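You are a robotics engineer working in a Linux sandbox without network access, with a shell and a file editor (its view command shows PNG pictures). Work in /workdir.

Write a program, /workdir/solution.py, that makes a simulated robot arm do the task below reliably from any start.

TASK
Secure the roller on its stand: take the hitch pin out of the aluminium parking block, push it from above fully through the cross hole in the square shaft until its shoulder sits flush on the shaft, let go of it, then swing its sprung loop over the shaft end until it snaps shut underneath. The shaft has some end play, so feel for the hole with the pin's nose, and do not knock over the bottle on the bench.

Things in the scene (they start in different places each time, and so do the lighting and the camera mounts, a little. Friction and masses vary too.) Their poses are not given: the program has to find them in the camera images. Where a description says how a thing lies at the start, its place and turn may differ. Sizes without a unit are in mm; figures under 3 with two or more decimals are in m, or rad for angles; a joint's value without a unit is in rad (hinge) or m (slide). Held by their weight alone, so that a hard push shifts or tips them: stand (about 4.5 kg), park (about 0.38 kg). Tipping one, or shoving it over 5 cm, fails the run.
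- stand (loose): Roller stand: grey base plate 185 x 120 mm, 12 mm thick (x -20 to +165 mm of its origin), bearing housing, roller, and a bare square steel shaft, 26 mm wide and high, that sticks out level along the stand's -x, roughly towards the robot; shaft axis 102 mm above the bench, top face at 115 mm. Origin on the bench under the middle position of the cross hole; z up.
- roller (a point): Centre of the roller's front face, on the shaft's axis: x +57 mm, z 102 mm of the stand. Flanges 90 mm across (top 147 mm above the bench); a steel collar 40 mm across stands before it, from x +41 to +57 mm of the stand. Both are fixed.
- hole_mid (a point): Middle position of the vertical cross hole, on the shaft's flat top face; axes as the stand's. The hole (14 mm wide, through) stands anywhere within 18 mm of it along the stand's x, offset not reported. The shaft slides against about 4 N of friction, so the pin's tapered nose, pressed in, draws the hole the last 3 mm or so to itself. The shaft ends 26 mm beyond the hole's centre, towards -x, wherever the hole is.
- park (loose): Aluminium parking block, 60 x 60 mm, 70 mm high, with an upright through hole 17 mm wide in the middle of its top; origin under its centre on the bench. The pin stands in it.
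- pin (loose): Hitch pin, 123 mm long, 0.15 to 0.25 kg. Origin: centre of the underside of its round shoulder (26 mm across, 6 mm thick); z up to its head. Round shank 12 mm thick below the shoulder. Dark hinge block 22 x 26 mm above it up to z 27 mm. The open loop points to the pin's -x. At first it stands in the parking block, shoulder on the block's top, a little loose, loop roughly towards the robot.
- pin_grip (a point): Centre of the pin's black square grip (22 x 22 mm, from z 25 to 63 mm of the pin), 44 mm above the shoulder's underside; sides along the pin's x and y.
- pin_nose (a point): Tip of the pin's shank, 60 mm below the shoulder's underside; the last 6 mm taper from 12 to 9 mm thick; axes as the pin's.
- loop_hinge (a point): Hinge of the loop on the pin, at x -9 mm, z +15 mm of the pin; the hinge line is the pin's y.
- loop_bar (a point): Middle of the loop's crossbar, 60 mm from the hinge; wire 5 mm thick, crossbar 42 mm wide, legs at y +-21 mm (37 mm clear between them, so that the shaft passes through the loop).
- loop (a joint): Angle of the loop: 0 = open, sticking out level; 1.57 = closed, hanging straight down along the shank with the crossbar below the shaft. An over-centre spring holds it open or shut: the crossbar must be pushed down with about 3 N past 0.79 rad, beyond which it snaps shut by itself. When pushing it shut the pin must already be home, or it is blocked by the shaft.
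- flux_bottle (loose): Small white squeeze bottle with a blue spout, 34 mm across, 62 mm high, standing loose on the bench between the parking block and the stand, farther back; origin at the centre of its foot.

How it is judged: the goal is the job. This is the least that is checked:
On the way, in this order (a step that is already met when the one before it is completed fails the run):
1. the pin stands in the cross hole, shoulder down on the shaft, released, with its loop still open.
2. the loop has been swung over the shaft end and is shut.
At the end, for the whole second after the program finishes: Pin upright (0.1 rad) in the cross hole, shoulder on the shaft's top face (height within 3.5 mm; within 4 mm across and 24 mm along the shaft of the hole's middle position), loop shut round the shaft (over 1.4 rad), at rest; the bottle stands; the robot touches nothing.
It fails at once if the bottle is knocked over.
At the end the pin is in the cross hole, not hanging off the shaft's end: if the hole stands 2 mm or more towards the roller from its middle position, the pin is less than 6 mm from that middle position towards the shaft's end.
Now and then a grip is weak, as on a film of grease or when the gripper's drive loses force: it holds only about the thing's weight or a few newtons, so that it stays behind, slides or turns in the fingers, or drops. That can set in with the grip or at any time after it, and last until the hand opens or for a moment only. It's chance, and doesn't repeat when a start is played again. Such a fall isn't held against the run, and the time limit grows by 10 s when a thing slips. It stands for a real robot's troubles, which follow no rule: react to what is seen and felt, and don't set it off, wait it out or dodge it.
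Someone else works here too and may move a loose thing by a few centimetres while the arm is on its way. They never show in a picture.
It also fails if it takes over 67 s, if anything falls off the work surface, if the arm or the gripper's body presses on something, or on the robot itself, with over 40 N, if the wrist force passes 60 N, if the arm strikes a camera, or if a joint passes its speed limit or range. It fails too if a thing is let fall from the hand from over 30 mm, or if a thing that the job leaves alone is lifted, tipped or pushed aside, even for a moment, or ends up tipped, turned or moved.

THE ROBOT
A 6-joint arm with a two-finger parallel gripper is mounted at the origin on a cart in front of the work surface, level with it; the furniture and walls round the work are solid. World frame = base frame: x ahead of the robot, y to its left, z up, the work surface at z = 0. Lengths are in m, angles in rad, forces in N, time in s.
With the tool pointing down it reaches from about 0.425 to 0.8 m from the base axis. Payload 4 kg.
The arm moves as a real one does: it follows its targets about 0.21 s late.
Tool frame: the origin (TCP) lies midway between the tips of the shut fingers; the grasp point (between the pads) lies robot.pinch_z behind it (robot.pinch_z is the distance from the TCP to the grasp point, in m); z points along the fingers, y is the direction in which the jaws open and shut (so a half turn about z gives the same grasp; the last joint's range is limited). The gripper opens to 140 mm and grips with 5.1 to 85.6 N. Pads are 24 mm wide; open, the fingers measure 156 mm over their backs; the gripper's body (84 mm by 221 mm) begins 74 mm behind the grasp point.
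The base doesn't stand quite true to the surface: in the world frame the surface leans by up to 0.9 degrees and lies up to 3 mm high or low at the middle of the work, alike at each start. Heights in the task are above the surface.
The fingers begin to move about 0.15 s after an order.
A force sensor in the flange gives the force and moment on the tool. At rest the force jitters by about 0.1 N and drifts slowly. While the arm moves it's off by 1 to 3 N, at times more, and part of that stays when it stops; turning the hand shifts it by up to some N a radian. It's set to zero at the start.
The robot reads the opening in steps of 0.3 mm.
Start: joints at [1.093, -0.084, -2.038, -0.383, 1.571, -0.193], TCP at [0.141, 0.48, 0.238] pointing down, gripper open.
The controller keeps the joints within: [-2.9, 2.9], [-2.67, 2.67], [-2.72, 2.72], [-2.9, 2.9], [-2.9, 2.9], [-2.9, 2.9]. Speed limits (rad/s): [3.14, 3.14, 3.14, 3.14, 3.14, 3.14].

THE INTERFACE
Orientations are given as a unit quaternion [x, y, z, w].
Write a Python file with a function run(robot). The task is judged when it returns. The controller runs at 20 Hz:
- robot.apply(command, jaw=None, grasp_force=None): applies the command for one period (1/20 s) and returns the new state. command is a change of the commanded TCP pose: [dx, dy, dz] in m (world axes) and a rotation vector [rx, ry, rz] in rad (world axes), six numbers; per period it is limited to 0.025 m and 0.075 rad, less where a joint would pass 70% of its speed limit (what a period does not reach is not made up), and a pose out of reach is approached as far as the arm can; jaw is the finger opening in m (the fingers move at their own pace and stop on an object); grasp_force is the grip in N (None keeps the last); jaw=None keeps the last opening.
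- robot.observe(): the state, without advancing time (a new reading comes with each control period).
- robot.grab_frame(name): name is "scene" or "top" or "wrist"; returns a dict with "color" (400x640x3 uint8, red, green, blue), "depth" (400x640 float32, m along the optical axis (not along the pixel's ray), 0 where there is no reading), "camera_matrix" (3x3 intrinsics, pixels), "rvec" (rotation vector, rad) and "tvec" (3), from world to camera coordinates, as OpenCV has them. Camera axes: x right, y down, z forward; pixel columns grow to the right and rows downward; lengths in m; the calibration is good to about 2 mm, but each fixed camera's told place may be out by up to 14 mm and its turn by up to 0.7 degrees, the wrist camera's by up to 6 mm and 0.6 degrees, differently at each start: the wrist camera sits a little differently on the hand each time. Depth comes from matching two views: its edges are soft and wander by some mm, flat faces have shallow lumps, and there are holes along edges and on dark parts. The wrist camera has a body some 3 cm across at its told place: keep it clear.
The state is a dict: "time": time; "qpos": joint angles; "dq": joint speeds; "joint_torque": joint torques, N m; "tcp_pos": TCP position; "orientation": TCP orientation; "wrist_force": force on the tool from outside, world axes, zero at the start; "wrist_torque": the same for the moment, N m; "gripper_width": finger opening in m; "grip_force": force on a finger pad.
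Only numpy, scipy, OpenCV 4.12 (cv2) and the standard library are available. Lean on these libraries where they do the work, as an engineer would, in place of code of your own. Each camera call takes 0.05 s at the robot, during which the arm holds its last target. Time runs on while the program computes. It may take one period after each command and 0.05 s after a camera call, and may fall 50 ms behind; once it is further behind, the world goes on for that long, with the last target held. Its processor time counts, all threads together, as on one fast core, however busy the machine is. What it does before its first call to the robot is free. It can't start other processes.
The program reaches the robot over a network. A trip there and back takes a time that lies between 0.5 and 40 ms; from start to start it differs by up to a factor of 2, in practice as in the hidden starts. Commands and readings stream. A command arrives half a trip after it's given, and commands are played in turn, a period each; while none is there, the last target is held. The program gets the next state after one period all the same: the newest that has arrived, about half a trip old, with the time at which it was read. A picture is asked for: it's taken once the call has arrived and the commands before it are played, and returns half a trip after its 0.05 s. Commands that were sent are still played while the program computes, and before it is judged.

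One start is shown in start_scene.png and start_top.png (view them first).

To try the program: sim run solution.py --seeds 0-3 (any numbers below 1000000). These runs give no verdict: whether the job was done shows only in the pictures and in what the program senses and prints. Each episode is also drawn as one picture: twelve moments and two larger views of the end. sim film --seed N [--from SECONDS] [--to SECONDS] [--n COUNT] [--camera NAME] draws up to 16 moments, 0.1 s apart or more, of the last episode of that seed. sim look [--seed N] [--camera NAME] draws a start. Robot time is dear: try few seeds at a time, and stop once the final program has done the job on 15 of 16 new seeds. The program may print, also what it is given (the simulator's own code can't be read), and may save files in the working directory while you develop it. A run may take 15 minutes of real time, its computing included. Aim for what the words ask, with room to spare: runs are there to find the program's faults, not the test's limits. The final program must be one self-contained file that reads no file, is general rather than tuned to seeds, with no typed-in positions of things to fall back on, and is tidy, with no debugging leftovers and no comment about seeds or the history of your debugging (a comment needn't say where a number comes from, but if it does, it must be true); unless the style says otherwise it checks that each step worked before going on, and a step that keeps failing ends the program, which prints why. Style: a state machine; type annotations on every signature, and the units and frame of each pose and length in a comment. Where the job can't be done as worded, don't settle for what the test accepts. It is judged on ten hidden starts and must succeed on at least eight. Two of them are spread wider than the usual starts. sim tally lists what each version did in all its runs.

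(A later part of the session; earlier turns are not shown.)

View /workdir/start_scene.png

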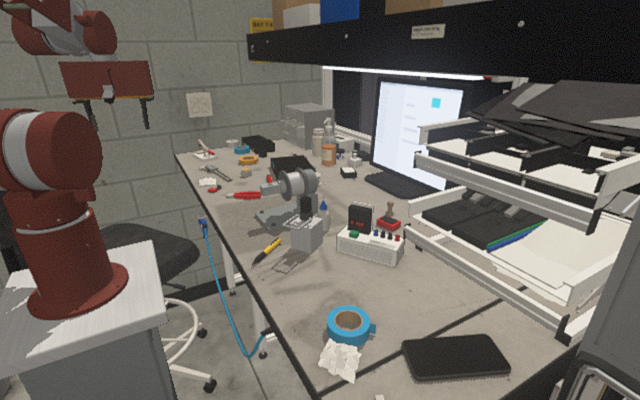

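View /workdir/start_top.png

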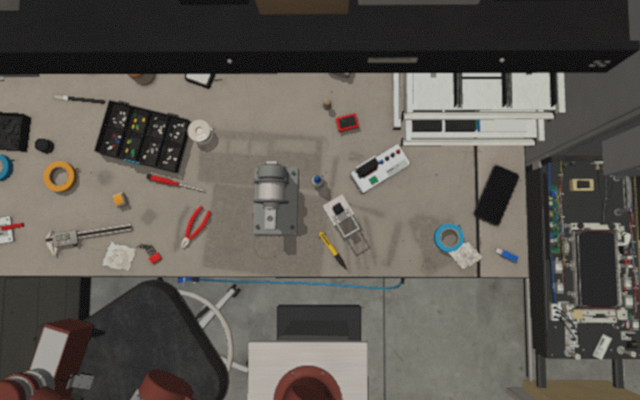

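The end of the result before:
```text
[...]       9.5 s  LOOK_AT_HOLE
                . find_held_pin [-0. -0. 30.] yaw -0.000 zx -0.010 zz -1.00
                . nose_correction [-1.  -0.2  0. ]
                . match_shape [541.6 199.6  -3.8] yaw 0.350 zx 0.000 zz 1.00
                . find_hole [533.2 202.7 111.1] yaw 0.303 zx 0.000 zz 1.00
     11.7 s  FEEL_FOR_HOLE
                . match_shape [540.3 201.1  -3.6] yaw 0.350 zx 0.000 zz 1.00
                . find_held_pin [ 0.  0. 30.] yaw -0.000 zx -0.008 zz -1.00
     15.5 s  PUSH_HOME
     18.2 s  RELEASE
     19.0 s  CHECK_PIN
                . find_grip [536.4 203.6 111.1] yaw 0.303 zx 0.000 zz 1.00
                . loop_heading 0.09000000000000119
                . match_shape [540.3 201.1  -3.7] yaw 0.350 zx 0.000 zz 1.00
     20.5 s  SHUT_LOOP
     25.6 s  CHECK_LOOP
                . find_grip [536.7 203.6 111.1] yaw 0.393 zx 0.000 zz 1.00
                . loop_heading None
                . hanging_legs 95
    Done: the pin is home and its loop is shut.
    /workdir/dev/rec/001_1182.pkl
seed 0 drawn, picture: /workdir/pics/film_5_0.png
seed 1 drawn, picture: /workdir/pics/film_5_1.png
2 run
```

View /workdir/pics/film_5_1.png

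```bash
cd /workdir; cat > dev/lg.py <<'E'
import sys,pickle,glob,numpy as np
log,fr,ce=pickle.load(open(glob.glob('/workdir/dev/rec/%s_*'%sys.argv[1])[0],'rb'))
a,b=map(float,sys.argv[2:4]);k=int(sys.argv[4]) if len(sys.argv)>4 else 1
np.set_printoptions(suppress=True,linewidth=200)
for c,j,s in [l for l in log if a<=l[2]['time']<=b][::k]: print('%.2f'%s['time'],(c[:3]*1e3).round(2),(s['tcp_pos']*1e3).round(1),s['wrist_force'].round(1),round(s['gripper_width']*1e3,1),round(s['grip_force'],1))
E
python3 dev/lg.py 001 13 25.5 2
```

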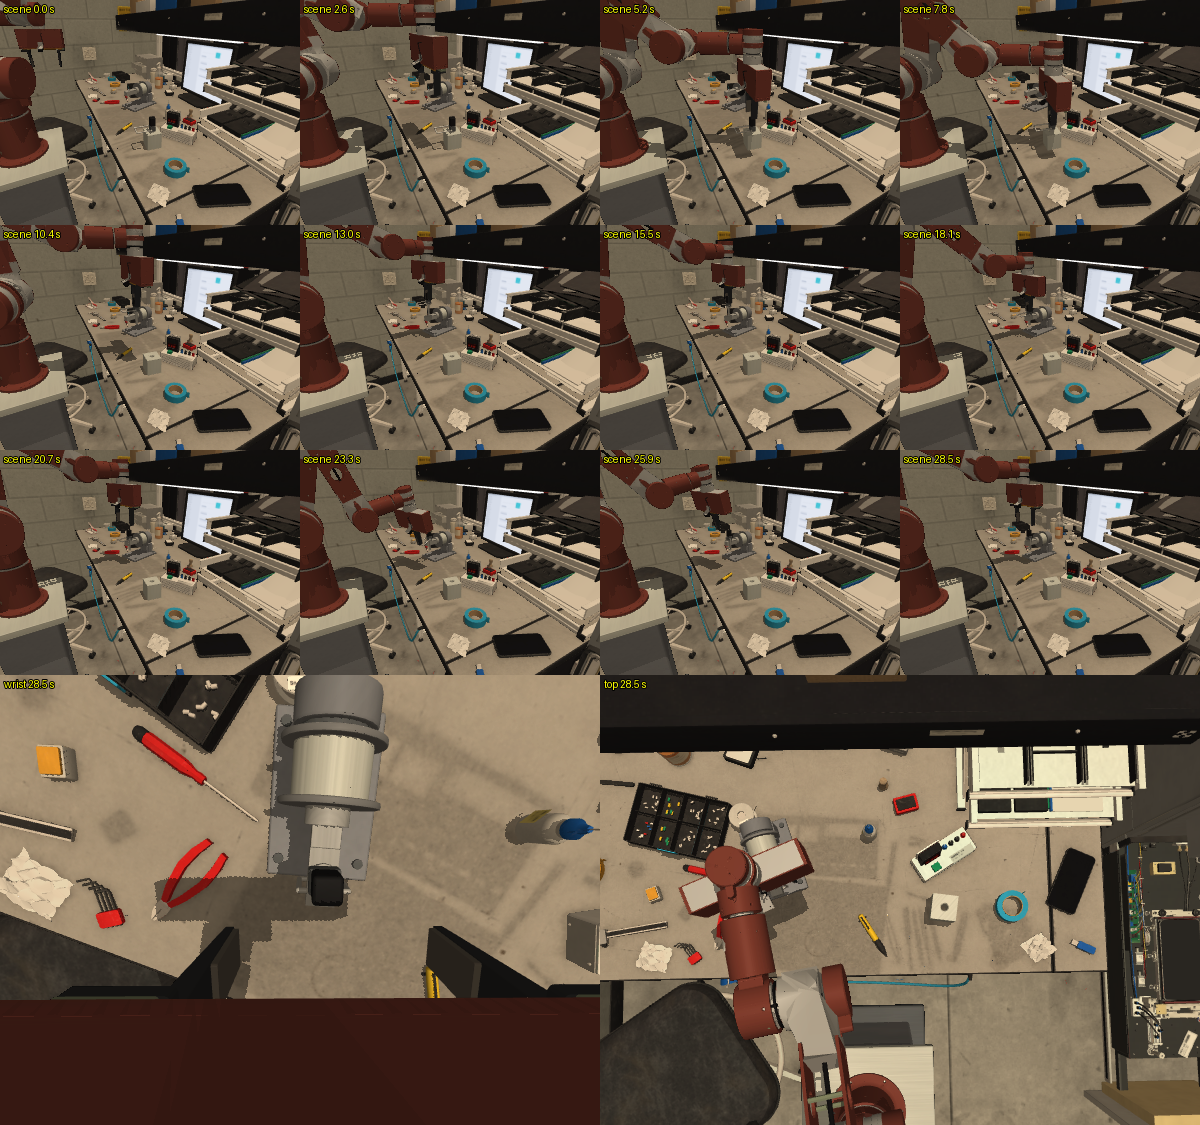

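```text
13.01 [0. 0. 0.] [534.  203.5 207.4] [-3. -1. -2.] 21.9 63.9
13.11 [0. 0. 0.] [534.7 203.5 207. ] [-2.8 -0.1 -1.4] 21.9 63.9
13.21 [0. 0. 0.] [534.8 203.4 206.7] [-3.  -0.4 -1.2] 21.9 63.9
13.31 [-0.18 -0.07 -0.73] [534.8 203.3 206.3] [-2.7 -0.3 -1.5] 21.9 63.9
13.41 [0. 0. 0.] [534.8 203.2 205.9] [-2.8 -0.5 -1.6] 21.9 63.9
13.51 [0. 0. 0.] [534.5 203.1 205. ] [-2.8 -0.1 -1.3] 21.9 63.9
13.61 [0. 0. 0.] [534.4 203.  204.5] [-2.5 -0.3 -1.7] 21.9 63.9
13.86 [0. 0. 0.] [534.4 203.  204.4] [-2.7 -0.  -1.9] 21.9 63.9
13.96 [ 0.   0.  -0.5] [534.4 203.  204.4] [-2.9 -0.2 -1.8] 21.9 63.9
14.06 [ 0.   0.  -0.5] [534.4 203.1 204.3] [-2.6 -0.1 -1.8] 21.9 63.9
14.16 [ 0.   0.  -0.5] [534.4 203.1 203.7] [-2.7 -0.1 -1.3] 21.9 63.9
14.26 [ 0.   0.  -0.5] [534.4 203.  202.8] [-2.8 -0.6 -1.5] 21.9 63.9
14.36 [ 0.   0.  -0.5] [534.4 203.  201.8] [-3.1 -0.3 -1.5] 21.9 63.9
14.46 [ 0.   0.  -0.5] [534.4 203.1 200.9] [-3.  -0.1 -2.1] 21.9 63.9
14.56 [ 0.   0.  -0.5] [534.4 203.  199.9] [-2.9 -0.  -1.8] 21.9 63.9
14.66 [ 0.   0.  -0.5] [534.4 203.  198.9] [-2.8 -0.2 -1.8] 21.9 63.9
14.76 [ 0.   0.  -0.5] [534.3 203.1 197.9] [-2.7 -0.  -1.7] 21.9 63.9
14.86 [ 0.   0.  -0.5] [534.4 203.1 196.9] [-2.7 -0.3 -1.5] 21.9 63.9
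14.96 [ 0.   0.  -0.5] [534.4 203.  195.9] [-2.9 -0.3 -1.8] 21.9 63.9
15.06 [ 0.   0.  -0.5] [534.4 203.  194.9] [-2.6 -0.3 -1.8] 21.9 63.9
15.16 [ 0.   0.  -0.5] [534.4 203.  193.9] [-3.  -0.7 -1.5] 21.9 63.9
15.26 [ 0.   0.  -0.5] [534.4 203.  192.9] [-2.8 -0.5 -2. ] 21.9 63.9
15.36 [ 0.   0.  -0.5] [534.4 203.  191.9] [-2.8 -0.8 -1.7] 21.9 63.9
15.46 [ 0.   0.  -0.5] [534.4 202.9 190.9] [-2.8 -1.  -1.5] 21.9 63.9
15.56 [ 0.    0.   -1.25] [534.4 202.9 189.9] [-3.  -1.1 -1.6] 21.9 63.9
15.66 [ 0.    0.   -1.25] [534.5 202.9 188.5] [-3.3 -0.9 -1.5] 21.9 63.9
15.76 [ 0.    0.   -1.25] [534.4 202.9 186.3] [-3.1 -0.6 -1.9] 21.9 63.9
15.86 [ 0.    0.   -1.25] [534.4 202.9 183.9] [-3.5 -1.  -1.6] 21.9 63.9
15.96 [ 0.    0.   -1.25] [534.4 202.9 181.5] [-3.2 -1.2 -1.2] 21.9 64.0
16.06 [ 0.    0.   -1.25] [534.4 202.9 179. ] [-3.1 -1.7 -1.8] 21.9 64.0
16.16 [ 0.   -0.01 -1.25] [534.4 202.9 176.6] [-3.1 -1.2 -1.6] 21.9 64.0
16.26 [ 0.    0.   -1.25] [534.4 202.9 174.1] [-3.  -1.2 -1.4] 21.9 64.0
16.36 [ 0.    0.   -1.25] [534.4 202.8 171.6] [-3.1 -1.5 -1.5] 21.9 64.0
16.46 [ 0.    0.   -1.25] [534.5 202.8 169.1] [-3.1 -1.6 -1.6] 21.9 64.0
16.56 [ 0.   -0.01 -1.25] [534.4 202.8 166.6] [-3.1 -1.6 -1.9] 21.9 64.0
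16.66 [ 0.    0.   -1.25] [534.5 202.8 164.1] [-3.2 -1.6 -1.3] 21.9 64.0
16.76 [ 0.   -0.   -1.25] [534.4 202.8 161.6] [-3.1 -1.9 -1.4] 21.9 64.0
16.86 [ 0.   -0.   -1.25] [534.5 202.8 159.1] [-3.  -1.7 -1.6] 21.9 64.0
16.96 [ 0.   -0.01 -1.25] [534.5 202.8 156.6] [-3.  -2.1 -1.1] 21.9 64.0
17.06 [ 0.   -0.01 -1.25] [534.4 202.8 154. ] [-3.3 -2.3 -1.2] 21.9 64.0
17.16 [ 0.   -0.01 -1.25] [534.5 202.8 151.6] [-3.1 -1.8 -1.1] 21.9 64.0
17.26 [ 0.    0.   -1.25] [534.5 202.8 149.1] [-3.5 -2.6 -1.5] 21.9 64.0
17.36 [ 0.   -0.02 -0.5 ] [534.4 202.8 146.6] [-2.8 -2.5 -1.7] 21.9 64.0
17.46 [ 0.   -0.02 -0.5 ] [534.3 202.8 144.5] [-2.9 -2.3 -1.2] 21.9 64.0
17.56 [ 0.   -0.02 -0.5 ] [534.4 202.8 143.2] [-3.4 -2.3 -1.4] 21.9 64.0
17.66 [ 0.   -0.02 -0.5 ] [534.5 202.8 142.1] [-3.5 -2.4 -1.5] 21.9 64.0
17.76 [ 0.   -0.01 -0.5 ] [534.4 202.7 141. ] [-3.2 -2.2 -1.3] 21.9 64.0
17.86 [-0.03 -0.02 -0.5 ] [534.8 202.8 140.6] [-6.  -3.   4.4] 21.9 64.3
17.96 [-0.06 -0.04 -0.39] [535.5 203.  140.6] [-6.4 -2.8  6.6] 21.9 64.4
18.06 [-0.07 -0.03 -0.16] [536.2 203.2 140.6] [-6.2 -2.7  9.4] 21.9 64.5
18.16 [-0.07 -0.03  0.02] [536.6 203.4 140.6] [-6.5 -3.  11.1] 21.9 64.6
18.26 [0. 0. 0.] [536.9 203.4 140.6] [-6.2 -2.9 11.3] 21.9 64.6
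18.36 [0. 0. 0.] [536.9 203.4 140.6] [-6.5 -2.8 10.1] 21.9 64.6
18.46 [0. 0. 0.] [537.  203.5 140.6] [-6.6 -3.1  8.8] 21.9 64.5
18.56 [0. 0. 0.] [537.2 204.3 140.9] [-3.6 -0.6  4.2] 24.3 2.1
18.66 [0. 0. 0.] [536.1 204.3 139.3] [-3.  -0.6 -1.1] 42.5 0.0
18.76 [0. 0. 0.] [536.7 204.3 140.2] [-2.5 -0.4  0.7] 54.3 0.0
18.86 [0. 0. 0.] [536.3 203.7 139.5] [-2.8 -0.9 -0.2] 55.9 0.0
18.96 [0. 0. 0.] [536.4 203.9 139.7] [-2.5 -0.6 -0. ] 55.9 0.0
19.06 [0.   0.   1.48] [536.3 203.6 139.6] [-2.8 -0.5 -0.1] 55.9 0.0
19.16 [0.   0.   6.06] [536.  203.4 139.3] [-2.8 -0.7 -0.2] 55.9 0.0
19.26 [0.   0.   8.36] [534.7 202.9 141.5] [-2.6 -0.9 -1.9] 55.9 0.0
19.36 [0.   0.   8.36] [535.8 203.1 152.4] [-2.7 -0.4 -1.1] 55.9 0.0
19.46 [0.   0.   6.06] [536.5 203.2 166.9] [-2.3 -0.7 -0.3] 55.9 0.0
19.56 [0.   0.   1.48] [537.  203.4 182.1] [-2.6 -0.5 -0.2] 55.9 0.0
19.66 [-1.4  -0.43  0.83] [537.6 203.5 194.5] [-3.6 -0.5  1.1] 55.9 0.0
19.76 [-4.95 -1.52  2.93] [536.7 203.2 200.2] [-2.  -0.3  0.3] 58.6 0.0
19.86 [-4.95 -1.52  2.93] [532.5 201.8 203.3] [-2.  -0.5 -1. ] 76.5 0.0
19.96 [-1.4  -0.43  0.83] [525.5 199.7 209.1] [-2.8 -0.  -0. ] 98.4 0.0
20.06 [0. 0. 0.] [518.5 197.6 214.8] [-4.2 -0.1  0.5] 108.5 0.0
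20.16 [0. 0. 0.] [514.5 196.3 217.6] [-3.1  0.   0.4] 109.9 0.0
20.26 [0. 0. 0.] [512.4 195.7 217.8] [-2.9 -0.3 -0.2] 109.9 0.0
20.36 [0. 0. 0.] [511.7 195.4 217.8] [-3.  -0.1 -0.4] 109.9 0.0
20.59 [0. 0. 0.] [511.3 195.3 218.1] [-2.5 -0.5 -0.1] 109.9 0.0
20.69 [-3.8  -1.8  -1.88] [511.1 195.3 218.1] [-2.3 -0.4  0. ] 109.9 0.0
20.79 [-6.53 -3.1  -3.23] [510.  194.5 217.6] [-1.5  0.5  0.7] 99.4 0.0
20.89 [-6.53 -3.1  -3.23] [505.  191.9 215.2] [-2.1 -0.9  0.4] 78.5 0.0
20.99 [-3.8  -1.8  -1.88] [495.5 187.2 209.8] [-2.4 -0.2 -0.4] 56.6 0.0
21.09 [ 0.    0.   -1.68] [484.2 181.9 203.3] [-3.6 -1.3 -0.8] 34.4 0.0
21.19 [ 0.    0.   -6.72] [475.9 178.3 198.9] [-4.2 -0.8 -1.1] 11.8 0.0
21.29 [ 0.    0.   -8.88] [473.4 176.9 195.5] [-3.2 -0.6  0.6] 1.3 0.0
21.39 [ 0.    0.   -8.16] [472.8 176.4 185.8] [-3.6 -0.8  0.4] 0.3 0.0
21.49 [ 0.    0.   -4.56] [472.2 176.1 170.7] [-3.3 -0.7 -0.9] 0.3 0.0
21.59 [0. 0. 0.] [471.5 175.8 155.6] [-3.2 -0.8 -1.1] 0.3 0.0
21.69 [0. 0. 0.] [470.7 175.6 145.5] [-3.2 -0.4 -1. ] 0.3 0.0
21.79 [0. 0. 0.] [470.8 175.7 141.8] [-2.6 -0.2 -0.7] 0.3 0.0
21.89 [0. 0. 0.] [470.8 175.8 140.4] [-3.2 -0.8 -0.4] 0.3 0.0
21.99 [0. 0. 0.] [470.6 175.7 139.5] [-3.2 -0.8 -0.4] 0.3 0.0
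22.09 [0. 0. 0.] [470.3 175.7 138.9] [-3.  -0.5 -0.4] 0.3 0.0
22.19 [0. 0. 0.] [470.2 175.7 138.5] [-2.9 -0.5 -0.4] 0.3 0.0
22.29 [0. 0. 0.] [470.  175.7 138.2] [-2.9 -0.7 -0.2] 0.3 0.0
22.39 [-0.22 -0.09 -1.78] [470.  175.7 138. ] [-2.9 -0.7 -0.2] 0.3 0.0
22.49 [-0.12 -0.05 -1.79] [470.2 175.7 137.1] [-3.1 -0.8  0.3] 0.3 0.0
22.59 [-0.02 -0.01 -1.8 ] [470.4 175.7 134.9] [-2.8 -0.2  0.4] 0.3 0.0
22.69 [ 0.07  0.03 -1.8 ] [470.  175.7 131.4] [-2.7 -1.   0. ] 0.3 0.0
22.79 [ 0.17  0.07 -1.79] [470.  175.6 128. ] [-5.6 -1.9  2.3] 0.3 1.5
22.89 [ 0.27  0.11 -1.78] [470.1 175.6 124.5] [-5.2 -1.3  2.1] 0.3 1.5
22.99 [ 0.37  0.15 -1.75] [470.4 175.6 120.9] [-5.4 -1.7  2.2] 0.3 1.4
23.09 [ 0.47  0.19 -1.73] [470.5 175.8 117. ] [-5.6 -1.2  1.4] 0.3 1.3
23.19 [ 0.56  0.23 -1.69] [471.  176.1 113.3] [-5.4 -1.8  1.5] 0.3 1.3
23.29 [ 0.66  0.27 -1.65] [472.  176.6 110. ] [-5.6 -2.   1.6] 0.3 1.2
23.39 [ 0.75  0.31 -1.61] [473.3 177.1 106.8] [-5.6 -2.   1.2] 0.3 1.0
23.49 [ 0.83  0.35 -1.56] [474.6 177.8 103.6] [-5.2 -2.2  0.8] 0.3 0.9
23.59 [ 0.92  0.38 -1.5 ] [476.1 178.5 100.4] [-5.1 -1.6  1. ] 0.3 0.8
23.69 [ 1.    0.41 -1.44] [477.7 179.2  97.4] [-4.4 -1.4  0.3] 0.3 0.7
23.79 [ 1.08  0.45 -1.37] [479.5 179.9  94.4] [-4.2 -1.6  0.6] 0.3 0.5
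23.89 [ 1.15  0.48 -1.3 ] [481.5 180.7  91.5] [-3.7 -1.1  0.2] 0.3 0.4
23.99 [ 1.22  0.51 -1.22] [483.6 181.6  88.7] [-3.3 -0.2  0. ] 0.3 0.3
24.09 [ 1.29  0.53 -1.14] [485.9 182.5  86.1] [-3.1 -0.5 -0. ] 0.3 0.2
24.19 [ 1.35  0.56 -1.05] [488.1 183.4  83.5] [-3.3 -0.8 -0. ] 0.3 0.0
24.29 [0. 0. 0.] [490.6 184.4  81. ] [-3.  -0.8 -0.2] 0.3 0.0
24.39 [0. 0. 0.] [492.8 185.3  79.1] [-3.3 -0.7 -0.8] 0.3 0.0
24.49 [0. 0. 0.] [493.9 185.8  78.1] [-2.8 -0.5 -0.7] 0.3 0.0
24.59 [0. 0. 0.] [494.5 186.   77.9] [-3.1 -0.8 -0.8] 0.3 0.0
24.69 [-2.07 -0.86  2.98] [494.7 186.1  77.8] [-3.  -0.6 -0.7] 0.3 0.0
24.79 [-3.56 -1.47  5.12] [494.1 185.8  78.8] [-2.3 -0.7 -1.2] 0.3 0.0
24.89 [-3.56 -1.47  5.12] [490.3 184.5  83.3] [-2.6 -0.5 -1.7] 0.3 0.0
24.99 [-2.07 -0.86  2.98] [485.1 182.3  91.8] [-2.2 -0.6 -1.4] 0.3 0.0
25.09 [-0.05 -0.02  1.73] [479.8 180.1 101. ] [-2.5 -0.8  0.2] 0.3 0.0
25.19 [-0.2  -0.08  7.21] [475.8 178.5 107.5] [-2.8 -0.9 -0.6] 0.3 0.0
25.29 [-0.29 -0.12 10.26] [472.9 177.4 113.3] [-2.8 -0.7 -1.4] 0.3 0.0
25.39 [-0.31 -0.13 10.86] [471.5 176.8 125.1] [-3.6 -0.7 -1.1] 0.3 0.0
25.49 [-0.25 -0.11  9.04] [470.7 176.6 142. ] [-2.9 -1.1 -1.9] 0.3 0.0
```

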